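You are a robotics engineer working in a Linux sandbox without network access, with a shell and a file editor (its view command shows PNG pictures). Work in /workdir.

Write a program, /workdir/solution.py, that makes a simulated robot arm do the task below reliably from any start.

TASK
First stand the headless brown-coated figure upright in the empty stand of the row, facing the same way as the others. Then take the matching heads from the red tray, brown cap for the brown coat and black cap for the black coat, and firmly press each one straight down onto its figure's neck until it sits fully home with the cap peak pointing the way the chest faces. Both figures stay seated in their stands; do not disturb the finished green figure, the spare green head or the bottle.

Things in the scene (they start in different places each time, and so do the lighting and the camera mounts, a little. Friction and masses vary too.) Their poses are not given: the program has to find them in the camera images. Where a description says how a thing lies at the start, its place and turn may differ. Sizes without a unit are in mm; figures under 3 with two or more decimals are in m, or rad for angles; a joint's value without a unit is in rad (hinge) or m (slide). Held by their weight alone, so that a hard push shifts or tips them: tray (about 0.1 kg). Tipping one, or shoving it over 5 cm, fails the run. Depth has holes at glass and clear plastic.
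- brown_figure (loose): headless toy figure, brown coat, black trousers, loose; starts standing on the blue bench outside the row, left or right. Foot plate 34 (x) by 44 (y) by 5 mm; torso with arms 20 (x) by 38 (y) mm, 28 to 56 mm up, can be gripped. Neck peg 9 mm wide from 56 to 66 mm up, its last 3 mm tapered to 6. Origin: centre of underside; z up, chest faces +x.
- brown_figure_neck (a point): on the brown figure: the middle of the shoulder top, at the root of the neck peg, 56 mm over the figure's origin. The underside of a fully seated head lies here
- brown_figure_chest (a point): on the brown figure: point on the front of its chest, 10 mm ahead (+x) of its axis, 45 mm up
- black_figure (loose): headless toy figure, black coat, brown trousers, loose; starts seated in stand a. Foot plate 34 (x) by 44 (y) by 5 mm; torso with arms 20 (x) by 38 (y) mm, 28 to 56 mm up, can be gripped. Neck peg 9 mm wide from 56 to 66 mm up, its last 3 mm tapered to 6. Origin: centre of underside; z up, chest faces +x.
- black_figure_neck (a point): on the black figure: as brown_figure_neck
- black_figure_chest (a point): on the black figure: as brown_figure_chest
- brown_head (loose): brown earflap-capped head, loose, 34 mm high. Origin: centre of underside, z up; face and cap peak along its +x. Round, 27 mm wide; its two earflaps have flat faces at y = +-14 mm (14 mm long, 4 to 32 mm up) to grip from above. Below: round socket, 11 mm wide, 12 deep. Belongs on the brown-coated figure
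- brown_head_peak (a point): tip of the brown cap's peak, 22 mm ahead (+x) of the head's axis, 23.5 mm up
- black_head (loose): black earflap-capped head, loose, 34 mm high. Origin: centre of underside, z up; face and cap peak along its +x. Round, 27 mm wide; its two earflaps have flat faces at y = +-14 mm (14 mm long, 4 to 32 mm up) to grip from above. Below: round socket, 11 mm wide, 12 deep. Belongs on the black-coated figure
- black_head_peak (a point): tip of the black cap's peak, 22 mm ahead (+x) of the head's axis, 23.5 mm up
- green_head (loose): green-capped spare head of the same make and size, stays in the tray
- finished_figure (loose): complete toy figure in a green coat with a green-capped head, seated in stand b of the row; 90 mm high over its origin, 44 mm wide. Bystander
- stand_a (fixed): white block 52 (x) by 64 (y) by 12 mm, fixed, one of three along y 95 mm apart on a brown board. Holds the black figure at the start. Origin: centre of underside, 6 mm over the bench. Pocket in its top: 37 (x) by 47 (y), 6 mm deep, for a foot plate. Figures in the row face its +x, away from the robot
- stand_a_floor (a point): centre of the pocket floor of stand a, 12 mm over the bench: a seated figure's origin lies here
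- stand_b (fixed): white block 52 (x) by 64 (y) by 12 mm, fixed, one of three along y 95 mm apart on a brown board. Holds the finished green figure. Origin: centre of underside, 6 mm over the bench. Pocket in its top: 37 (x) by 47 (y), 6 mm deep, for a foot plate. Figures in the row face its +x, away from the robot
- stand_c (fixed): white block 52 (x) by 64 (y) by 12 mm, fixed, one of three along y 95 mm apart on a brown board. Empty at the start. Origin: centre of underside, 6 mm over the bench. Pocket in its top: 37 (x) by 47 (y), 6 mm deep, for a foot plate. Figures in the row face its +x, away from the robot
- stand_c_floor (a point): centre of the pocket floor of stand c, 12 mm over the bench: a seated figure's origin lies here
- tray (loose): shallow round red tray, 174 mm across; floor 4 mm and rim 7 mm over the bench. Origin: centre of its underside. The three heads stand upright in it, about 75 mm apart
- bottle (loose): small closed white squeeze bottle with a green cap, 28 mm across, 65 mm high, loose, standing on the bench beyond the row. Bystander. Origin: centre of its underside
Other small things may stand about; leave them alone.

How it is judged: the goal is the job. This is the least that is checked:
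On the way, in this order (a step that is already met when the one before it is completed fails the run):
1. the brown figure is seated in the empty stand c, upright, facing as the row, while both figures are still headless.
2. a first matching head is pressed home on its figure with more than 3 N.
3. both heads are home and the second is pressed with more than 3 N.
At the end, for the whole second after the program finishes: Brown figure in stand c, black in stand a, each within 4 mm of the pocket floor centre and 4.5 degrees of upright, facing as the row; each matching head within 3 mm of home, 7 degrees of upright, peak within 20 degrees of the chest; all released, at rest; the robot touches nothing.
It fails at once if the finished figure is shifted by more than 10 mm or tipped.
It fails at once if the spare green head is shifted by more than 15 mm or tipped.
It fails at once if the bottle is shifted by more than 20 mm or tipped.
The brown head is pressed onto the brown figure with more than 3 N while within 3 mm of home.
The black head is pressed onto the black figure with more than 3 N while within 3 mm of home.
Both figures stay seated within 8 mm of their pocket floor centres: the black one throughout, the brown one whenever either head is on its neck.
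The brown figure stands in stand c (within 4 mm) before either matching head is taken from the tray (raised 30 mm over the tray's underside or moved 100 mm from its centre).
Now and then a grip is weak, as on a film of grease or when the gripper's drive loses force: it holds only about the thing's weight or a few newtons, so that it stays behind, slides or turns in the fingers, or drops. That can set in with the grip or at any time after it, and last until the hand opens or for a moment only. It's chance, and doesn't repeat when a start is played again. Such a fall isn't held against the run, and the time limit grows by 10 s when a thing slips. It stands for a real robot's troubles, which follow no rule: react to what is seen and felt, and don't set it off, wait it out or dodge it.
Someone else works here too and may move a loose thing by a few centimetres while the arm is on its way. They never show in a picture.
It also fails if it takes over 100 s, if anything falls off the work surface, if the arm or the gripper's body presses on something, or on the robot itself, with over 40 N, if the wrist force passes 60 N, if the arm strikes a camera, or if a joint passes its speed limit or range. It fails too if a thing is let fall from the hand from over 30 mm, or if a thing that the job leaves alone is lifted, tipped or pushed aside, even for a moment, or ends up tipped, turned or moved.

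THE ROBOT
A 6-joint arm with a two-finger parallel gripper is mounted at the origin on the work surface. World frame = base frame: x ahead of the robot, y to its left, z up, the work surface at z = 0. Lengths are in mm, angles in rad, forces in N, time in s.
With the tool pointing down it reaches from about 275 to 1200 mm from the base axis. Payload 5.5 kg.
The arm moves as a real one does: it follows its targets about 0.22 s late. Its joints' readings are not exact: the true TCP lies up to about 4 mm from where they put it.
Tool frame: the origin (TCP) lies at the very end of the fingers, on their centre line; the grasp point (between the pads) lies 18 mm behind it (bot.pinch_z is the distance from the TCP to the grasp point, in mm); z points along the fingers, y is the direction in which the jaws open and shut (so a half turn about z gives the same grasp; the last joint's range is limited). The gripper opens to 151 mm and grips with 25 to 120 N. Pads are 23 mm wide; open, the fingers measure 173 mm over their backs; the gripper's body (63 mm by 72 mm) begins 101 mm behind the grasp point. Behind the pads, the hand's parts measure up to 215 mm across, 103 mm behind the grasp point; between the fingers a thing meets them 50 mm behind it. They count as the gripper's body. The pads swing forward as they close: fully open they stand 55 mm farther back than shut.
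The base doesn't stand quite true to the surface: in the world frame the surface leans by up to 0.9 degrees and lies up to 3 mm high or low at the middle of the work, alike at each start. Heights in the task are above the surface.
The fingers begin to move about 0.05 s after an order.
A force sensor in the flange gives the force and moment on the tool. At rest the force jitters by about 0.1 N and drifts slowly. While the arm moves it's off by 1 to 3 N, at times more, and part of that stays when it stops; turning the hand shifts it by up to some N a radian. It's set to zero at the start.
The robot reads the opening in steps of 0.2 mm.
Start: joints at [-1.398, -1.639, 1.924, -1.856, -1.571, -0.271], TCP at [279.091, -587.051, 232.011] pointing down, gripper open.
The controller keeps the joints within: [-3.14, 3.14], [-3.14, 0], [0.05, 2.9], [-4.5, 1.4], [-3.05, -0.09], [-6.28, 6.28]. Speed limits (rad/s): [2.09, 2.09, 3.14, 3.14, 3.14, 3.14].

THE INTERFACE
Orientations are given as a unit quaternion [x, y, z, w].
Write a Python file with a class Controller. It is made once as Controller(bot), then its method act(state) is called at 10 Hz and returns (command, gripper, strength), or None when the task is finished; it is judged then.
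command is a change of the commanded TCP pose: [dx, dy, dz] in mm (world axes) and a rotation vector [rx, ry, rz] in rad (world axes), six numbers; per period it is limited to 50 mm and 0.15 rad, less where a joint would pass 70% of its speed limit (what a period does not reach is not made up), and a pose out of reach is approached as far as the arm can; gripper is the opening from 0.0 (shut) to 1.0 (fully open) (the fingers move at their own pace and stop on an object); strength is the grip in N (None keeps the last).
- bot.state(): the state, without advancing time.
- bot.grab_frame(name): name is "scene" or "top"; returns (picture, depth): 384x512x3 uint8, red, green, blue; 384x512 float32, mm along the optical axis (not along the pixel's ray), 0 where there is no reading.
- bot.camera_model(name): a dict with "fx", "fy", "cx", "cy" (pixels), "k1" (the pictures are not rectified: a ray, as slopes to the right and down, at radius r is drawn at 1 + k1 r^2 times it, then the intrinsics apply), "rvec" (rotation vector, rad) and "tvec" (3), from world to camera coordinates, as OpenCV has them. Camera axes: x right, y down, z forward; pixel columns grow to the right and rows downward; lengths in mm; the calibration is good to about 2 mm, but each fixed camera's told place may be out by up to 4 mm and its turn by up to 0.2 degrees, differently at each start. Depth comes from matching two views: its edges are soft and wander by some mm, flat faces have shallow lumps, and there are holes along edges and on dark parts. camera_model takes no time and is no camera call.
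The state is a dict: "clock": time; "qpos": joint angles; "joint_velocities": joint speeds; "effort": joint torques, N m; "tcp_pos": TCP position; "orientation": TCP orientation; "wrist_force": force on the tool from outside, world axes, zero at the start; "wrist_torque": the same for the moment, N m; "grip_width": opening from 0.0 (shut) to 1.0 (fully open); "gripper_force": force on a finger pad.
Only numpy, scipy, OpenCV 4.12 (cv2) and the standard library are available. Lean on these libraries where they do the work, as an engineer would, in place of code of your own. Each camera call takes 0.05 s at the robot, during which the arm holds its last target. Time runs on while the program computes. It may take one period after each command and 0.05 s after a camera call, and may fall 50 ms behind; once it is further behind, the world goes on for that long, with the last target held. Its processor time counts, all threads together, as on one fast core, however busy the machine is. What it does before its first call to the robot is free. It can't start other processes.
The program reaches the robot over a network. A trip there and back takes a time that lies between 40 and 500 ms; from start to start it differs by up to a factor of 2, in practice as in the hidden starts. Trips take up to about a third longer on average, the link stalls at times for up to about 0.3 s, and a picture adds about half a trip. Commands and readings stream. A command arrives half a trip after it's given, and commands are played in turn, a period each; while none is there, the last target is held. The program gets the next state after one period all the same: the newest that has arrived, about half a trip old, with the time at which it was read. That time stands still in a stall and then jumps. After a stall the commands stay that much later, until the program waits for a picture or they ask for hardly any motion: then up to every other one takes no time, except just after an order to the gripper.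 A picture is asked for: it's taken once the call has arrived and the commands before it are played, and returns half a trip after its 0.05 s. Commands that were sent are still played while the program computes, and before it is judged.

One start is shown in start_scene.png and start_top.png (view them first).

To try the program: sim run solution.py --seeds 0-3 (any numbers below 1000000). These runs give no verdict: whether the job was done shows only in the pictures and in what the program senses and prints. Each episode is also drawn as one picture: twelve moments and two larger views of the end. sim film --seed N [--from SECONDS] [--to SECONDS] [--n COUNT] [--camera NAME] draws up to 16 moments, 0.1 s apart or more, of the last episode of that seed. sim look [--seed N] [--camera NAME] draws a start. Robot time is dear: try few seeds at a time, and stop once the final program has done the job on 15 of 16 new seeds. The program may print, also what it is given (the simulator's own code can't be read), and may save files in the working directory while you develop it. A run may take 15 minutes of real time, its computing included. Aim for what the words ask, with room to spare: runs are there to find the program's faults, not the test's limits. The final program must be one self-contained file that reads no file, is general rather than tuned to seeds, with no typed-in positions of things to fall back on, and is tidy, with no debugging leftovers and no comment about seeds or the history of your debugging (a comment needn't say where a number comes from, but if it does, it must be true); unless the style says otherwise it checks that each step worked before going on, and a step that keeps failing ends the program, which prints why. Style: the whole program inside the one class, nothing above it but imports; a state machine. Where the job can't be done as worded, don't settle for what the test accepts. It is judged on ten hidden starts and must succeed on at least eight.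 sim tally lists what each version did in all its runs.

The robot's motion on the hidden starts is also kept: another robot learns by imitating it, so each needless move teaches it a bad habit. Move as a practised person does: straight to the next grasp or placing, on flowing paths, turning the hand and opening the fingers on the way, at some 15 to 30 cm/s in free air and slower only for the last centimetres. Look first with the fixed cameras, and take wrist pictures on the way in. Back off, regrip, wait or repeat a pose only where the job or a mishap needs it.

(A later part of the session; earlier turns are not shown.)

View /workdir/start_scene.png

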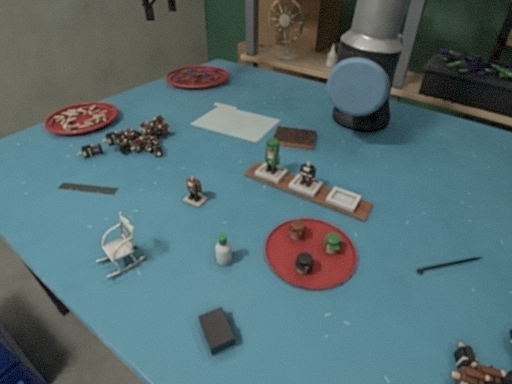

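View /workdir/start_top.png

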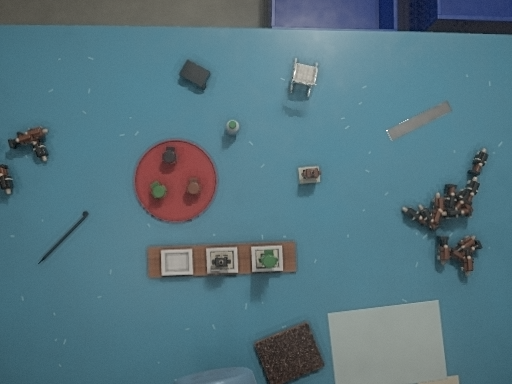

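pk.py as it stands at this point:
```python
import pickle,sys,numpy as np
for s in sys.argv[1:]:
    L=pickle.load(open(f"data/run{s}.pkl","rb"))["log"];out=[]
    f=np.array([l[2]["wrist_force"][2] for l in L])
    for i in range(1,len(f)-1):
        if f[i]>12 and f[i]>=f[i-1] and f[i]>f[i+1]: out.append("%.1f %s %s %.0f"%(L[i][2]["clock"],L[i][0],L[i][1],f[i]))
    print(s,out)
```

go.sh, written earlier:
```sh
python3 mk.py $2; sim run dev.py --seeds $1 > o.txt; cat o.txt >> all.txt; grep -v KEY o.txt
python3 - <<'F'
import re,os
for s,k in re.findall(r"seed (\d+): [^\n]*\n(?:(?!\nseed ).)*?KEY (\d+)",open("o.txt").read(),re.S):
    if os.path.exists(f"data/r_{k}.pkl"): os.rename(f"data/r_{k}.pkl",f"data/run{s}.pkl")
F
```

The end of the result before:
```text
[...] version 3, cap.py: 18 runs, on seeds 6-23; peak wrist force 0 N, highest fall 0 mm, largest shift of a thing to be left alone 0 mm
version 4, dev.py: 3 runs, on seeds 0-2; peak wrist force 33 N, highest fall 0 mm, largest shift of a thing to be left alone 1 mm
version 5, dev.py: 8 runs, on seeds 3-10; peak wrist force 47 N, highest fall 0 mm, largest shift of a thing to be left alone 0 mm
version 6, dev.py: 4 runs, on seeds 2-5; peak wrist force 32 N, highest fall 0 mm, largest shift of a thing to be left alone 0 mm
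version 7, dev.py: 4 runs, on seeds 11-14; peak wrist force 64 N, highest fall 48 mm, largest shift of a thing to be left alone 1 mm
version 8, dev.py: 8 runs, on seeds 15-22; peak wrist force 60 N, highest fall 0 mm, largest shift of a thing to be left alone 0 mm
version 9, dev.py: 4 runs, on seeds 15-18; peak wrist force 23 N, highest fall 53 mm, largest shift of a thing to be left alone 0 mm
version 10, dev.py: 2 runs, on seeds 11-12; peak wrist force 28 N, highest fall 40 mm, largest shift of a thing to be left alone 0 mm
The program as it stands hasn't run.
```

```bash
cd /workdir && sed -n 1036,1078p solution.py; cat > hook4.py <<'E'

Dev=Controller
class Controller(Dev):
    def figure_grip(s): return (38.0,0.0)
E
bash go.sh 30 hook4.py | grep -v "obs\|register\|printed\|drawn"; bash go.sh 31-33 | grep -v "obs\|register\|printed\|drawn"; python3 pk.py 30 31 32 33
```

```text
    @staticmethod
    def prism(outline, z0, z1, colour, layer, sides=1):
        """An upright convex solid. Higher layers are drawn over lower ones; `sides` neighbouring
        side faces share one colour."""
        n = len(outline)
        corners = np.r_[np.c_[outline, np.full(n, z0)], np.c_[outline, np.full(n, z1)]]
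        faces = [(np.arange(n, 2 * n), 0), (np.arange(n)[::-1], -1)]
        faces += [(np.array([i, (i + 1) % n, n + (i + 1) % n, n + i]), 1 + i // sides) for i in range(n)]
        return SimpleNamespace(corners=corners, faces=faces, colour=np.array(colour, float), layer=layer)

    def box(self, x0, x1, y0, y1, *rest):
        return self.prism(np.array([[x0, y0], [x1, y0], [x1, y1], [x0, y1]], float), *rest)

    def disc(self, radius, *rest, corners=16):
        a = np.arange(corners) * 2 * np.pi / corners
        return self.prism(radius * 1.01 * np.c_[np.cos(a), np.sin(a)], *rest, sides=corners // 4)

    def figure_shape(self, coat):
        cloth, trousers = self.CLOTH[coat], self.CLOTH["brown" if coat == "black" else "black"]
        parts = [self.box(-17, 17, -22, 22, 0, 5, self.CREAM, 2),
                 self.box(-9, 9, -12.5, 12.5, 29, 56, cloth, 6),
                 self.box(9, 10.3, -7, 7, 45, 53, self.BADGE, 6),
                 self.disc(4, 56, 65, self.SKIN, 7, corners=8)]
        for y in (-7.5, 7.5):
            parts += [self.box(-6.5, 10.5, y - 5, y + 5, 5, 10.5, self.CLOTH["black"], 4),
                      self.box(-4, 4, y - 3.5, y + 3.5, 10.5, 29, trousers, 5)]
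        return parts + [self.box(-4, 4, y - 3, y + 3, 30, 53, cloth, 6) for y in (-16, 16)]

    def head_shape(self, cap):
        cloth = self.CLOTH[cap]
        return [self.disc(12.7, 0, 22, self.SKIN, 8), self.box(5, 22, -9.5, 9.5, 22, 24.5, cloth, 9),
                self.disc(13.3, 23, 34, cloth, 10)] + [
                    self.box(-7, 7, y - 1, y + 1, 4, 31, cloth, 8) for y in (-13, 13)]

    def stand_shape(self):
        pocket = self.box(-18.5, 18.5, -23.5, 23.5, 12, 18, self.WHITE, 1)
        pocket.faces = [(face[::-1], group) for face, group in pocket.faces[1:]]
        block = self.box(-26, 26, -32, 32, 6, 18, self.WHITE, 3)
        block.corners = np.r_[block.corners, pocket.corners]
        rim = [(np.array([4 + i, 4 + (i + 1) % 4, 12 + (i + 1) % 4, 12 + i]), 0) for i in range(4)]
        block.faces = block.faces[2:] + rim
        return [pocket, block]

seed 30: ran (47.44 s, 0.74 s of it while the program computed)
  peaks (forces smoothed over 0.04 s; joint_speed as a share of its limit): {'wrist_N': 21.33, 'joint_speed': 0.43}
      0.4 s: facing 0.20 -0.45
      5.1 s: fingers [ 0.08 -0.35 10.33  0.  ] 3.83 lag [-0.17 -0.12  1.8   0.  ]
      5.1 s: track [-0.5  0. ] 0.24 178
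      9.2 s: plate [-4.6  -1.89  0.    0.  ] 2.15
     11.3 s: contact True 17.85 5.2 False g32
     11.3 s: the brown figure landed on the edge
     12.7 s: contact True 17.80 5.3 False g32
     12.7 s: the brown figure landed on the edge
     14.1 s: contact True 17.69 7.6 False g32
     14.1 s: the brown figure landed on the edge
     15.4 s: contact True 17.79 4.5 False g32
     15.4 s: the brown figure landed on the edge
     16.9 s: contact True 17.79 7.8 False g32
     16.9 s: the brown figure landed on the edge
     18.4 s: contact True 17.81 10.6 False g32
     18.4 s: the brown figure landed on the edge
     21.4 s: contact True 12.11 4.0 False g32
     21.4 s: placed [-2.48 -1.13] est [-2.28 -1.18 -0.   -0.    0.    0.    0.1   0.22]
     22.9 s: seated? [ 0.   -0.   -0.84  0.  ]
     22.9 s: facing 0.91 0.55
     25.4 s: fingers [-1.65 -2.12  5.17  0.  ] 4.40 lag [-0.32  0.01  1.82 -0.  ]
     25.4 s: track [ 0.  -0.5] 0.30 130
     32.2 s: contact True 68.02 7.3 False g31
     32.3 s: pressed the brown head with 12 N
     33.6 s: cap 18 [101.22 101.8  102.22]
     36.8 s: fingers [-1.9  -1.34  5.9   0.  ] 2.56 lag [-0.25  0.06  1.95 -0.  ]
     36.8 s: track [-0.5  0. ] 0.36 228
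     44.5 s: contact True 68.15 7.7 False g31
     44.6 s: pressed the black head with 13 N
     45.9 s: cap 13 [101.46 102.   102.08]
     46.0 s: done
1 run
seed 31: ran (37.47 s, 0.85 s of it while the program computed)
  peaks (forces smoothed over 0.04 s; joint_speed as a share of its limit): {'wrist_N': 21.49, 'joint_speed': 0.57}; upsets: ['brown_figure was moved 18 mm at 3.6 s']
      0.4 s: facing -0.91 -0.40
      4.5 s: fingers [ 5.33 -4.17  6.22  0.  ] 2.27 lag [-0.19 -0.03  1.62  0.  ]
      4.5 s: track [ 0.  18.5] 0.33 193
      4.5 s: the brown figure has been moved by 18 mm
      5.4 s: fingers [ 5.66 -4.46  5.71  0.  ] 3.71 lag [ 0.3  -1.26 -0.    0.  ]
      5.4 s: track [ 0.5 18.5] 0.34 193
     10.1 s: plate [2.37 5.3  0.   0.  ] 1.25
     13.6 s: contact True 12.64 4.6 False g32
     13.7 s: placed [-0.09 -0.54] est [ 7.66 -0.89  0.   -0.   -0.   -0.    1.72 -0.42]
     15.2 s: seated? [-0.47  0.47 -0.04  0.  ]
     15.2 s: facing 0.70 0.55
     17.5 s: fingers [7.16 0.82 8.83 0.  ] 2.31 lag [-0.18 -0.34  1.81  0.  ]
     17.5 s: track [0.5 0. ] 0.12 147
     24.3 s: contact True 68.60 10.5 False g31
     24.3 s: pressed the brown head with 11 N
     25.6 s: cap 15 [102.15 102.7  102.85]
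     28.0 s: fingers [7.18 2.21 8.6  0.  ] 3.57 lag [-0.24 -0.37  1.71 -0.  ]
     28.0 s: track [0.5 0. ] 0.17 181
     34.4 s: contact True 68.39 7.0 False g31
     34.5 s: pressed the black head with 15 N
     36.0 s: cap 30 [100.59 101.46 101.76]
     36.0 s: done
seed 32: ran (39.13 s, 0.8 s of it while the program computed)
  peaks (forces smoothed over 0.04 s; joint_speed as a share of its limit): {'wrist_N': 25.28, 'joint_speed': 0.42}
      0.4 s: facing -0.62 0.40
      5.0 s: fingers [-1.97  5.25 10.54  0.  ] 1.90 lag [-0.21 -0.14  2.04  0.  ]
      5.0 s: track [ 0.  -0.5] 0.27 189
      9.1 s: plate [ 0.49 -3.52  0.    0.  ] 1.82
     11.2 s: contact True 17.58 5.3 False g32
     11.2 s: the brown figure landed on the edge
     12.5 s: contact True 17.76 4.0 False g33
     12.5 s: the brown figure landed on the edge
     13.9 s: contact True 17.61 5.9 False g32
     13.9 s: the brown figure landed on the edge
     16.7 s: contact True 11.86 8.5 False g33
     16.8 s: placed [0.06 1.31] est [0.02 5.57 0.   0.   0.   0.   3.01 0.29]
     18.3 s: seated? [ 0.03 -0.05 -1.18  0.  ]
     18.3 s: facing 0.82 0.55
     20.3 s: fingers [ 0.64  4.69 11.05  0.  ] 1.95 lag [-0.37  0.23  1.89 -0.  ]
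     20.3 s: track [0.5 0. ] 0.28 171
     26.5 s: contact True 68.14 9.6 False g31
     26.5 s: pressed the black head with 10 N
     27.9 s: cap 18 [100.46 100.94 101.45]
     30.1 s: fingers [ 0.32  4.99 11.22  0.  ] 4.35 lag [-0.45  0.29  1.9   0.  ]
     30.1 s: track [ 0. -1.] 0.37 197
     36.1 s: contact True 67.70 6.6 False g31
     36.2 s: pressed the brown head with 9 N
     37.6 s: cap 12 [100.55 101.02 101.55]
     37.7 s: done
seed 33: ran (38.21 s, 0.88 s of it while the program computed)
  peaks (forces smoothed over 0.04 s; joint_speed as a share of its limit): {'wrist_N': 16.03, 'joint_speed': 0.43}; upsets: ['brown_figure was moved 18 mm at 3.4 s']
      0.4 s: facing -0.30 -0.19
      4.1 s: fingers [ 1.6  -1.16  9.28  0.  ] 1.72 lag [-0.22 -0.03  2.09  0.  ]
      4.1 s: track [18.5  3. ] 0.35 216
      4.1 s: the brown figure has been moved by 19 mm
      4.8 s: fingers [ 1.26 -0.92  8.79  0.  ] 1.63 lag [-1.68 -0.44  0.02  0.  ]
      4.8 s: track [18.   2.5] 0.39 216
      9.7 s: plate [-0.22  1.41  0.    0.  ] 2.34
     13.2 s: contact True 12.21 8.3 False g33
     13.3 s: placed [ 0.29 -0.38] est [ 1.77 -0.31  0.   -0.   -0.    0.    0.89 -0.11]
     14.7 s: seated? [-0.33  0.41 -0.58  0.  ]
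     14.7 s: facing 0.74 0.55
     17.8 s: fingers [1.47 1.17 8.68 0.  ] 2.86 lag [-0.22 -0.26  2.16 -0.  ]
     17.8 s: track [-0.5 -1. ] 0.66 165
     24.0 s: contact True 68.49 6.4 False g31
     24.1 s: pressed the brown head with 14 N
     25.4 s: cap 22 [100.24 100.82 101.44]
     28.2 s: fingers [1.58 1.62 9.6  0.  ] 2.74 lag [-0.24 -0.39  2.18 -0.  ]
     28.2 s: track [0. 0.] 0.13 186
     35.4 s: contact True 68.39 5.6 False g31
     35.5 s: pressed the black head with 13 N
     36.7 s: cap 29 [100.22 100.68 101.09]
     36.8 s: done
3 run
30 ['15.7 insert brown figure 14', '17.1 insert brown figure 13', '32.4 release brown head 13', '38.4 carry black head 22', '44.7 release black head 16']
31 ['13.8 release brown figure 14', '19.0 carry brown head 13', '24.5 release brown head 22', '34.6 release black head 18']
32 ['16.9 release brown figure 23', '21.8 carry black head 24', '22.0 carry black head 23', '26.7 release black head 16', '36.5 release brown head 13']
33 ['13.4 release brown figure 14', '19.0 grasp brown head 31', '24.2 release brown head 16', '29.4 grasp black head 34', '35.5 release black head 15']
```

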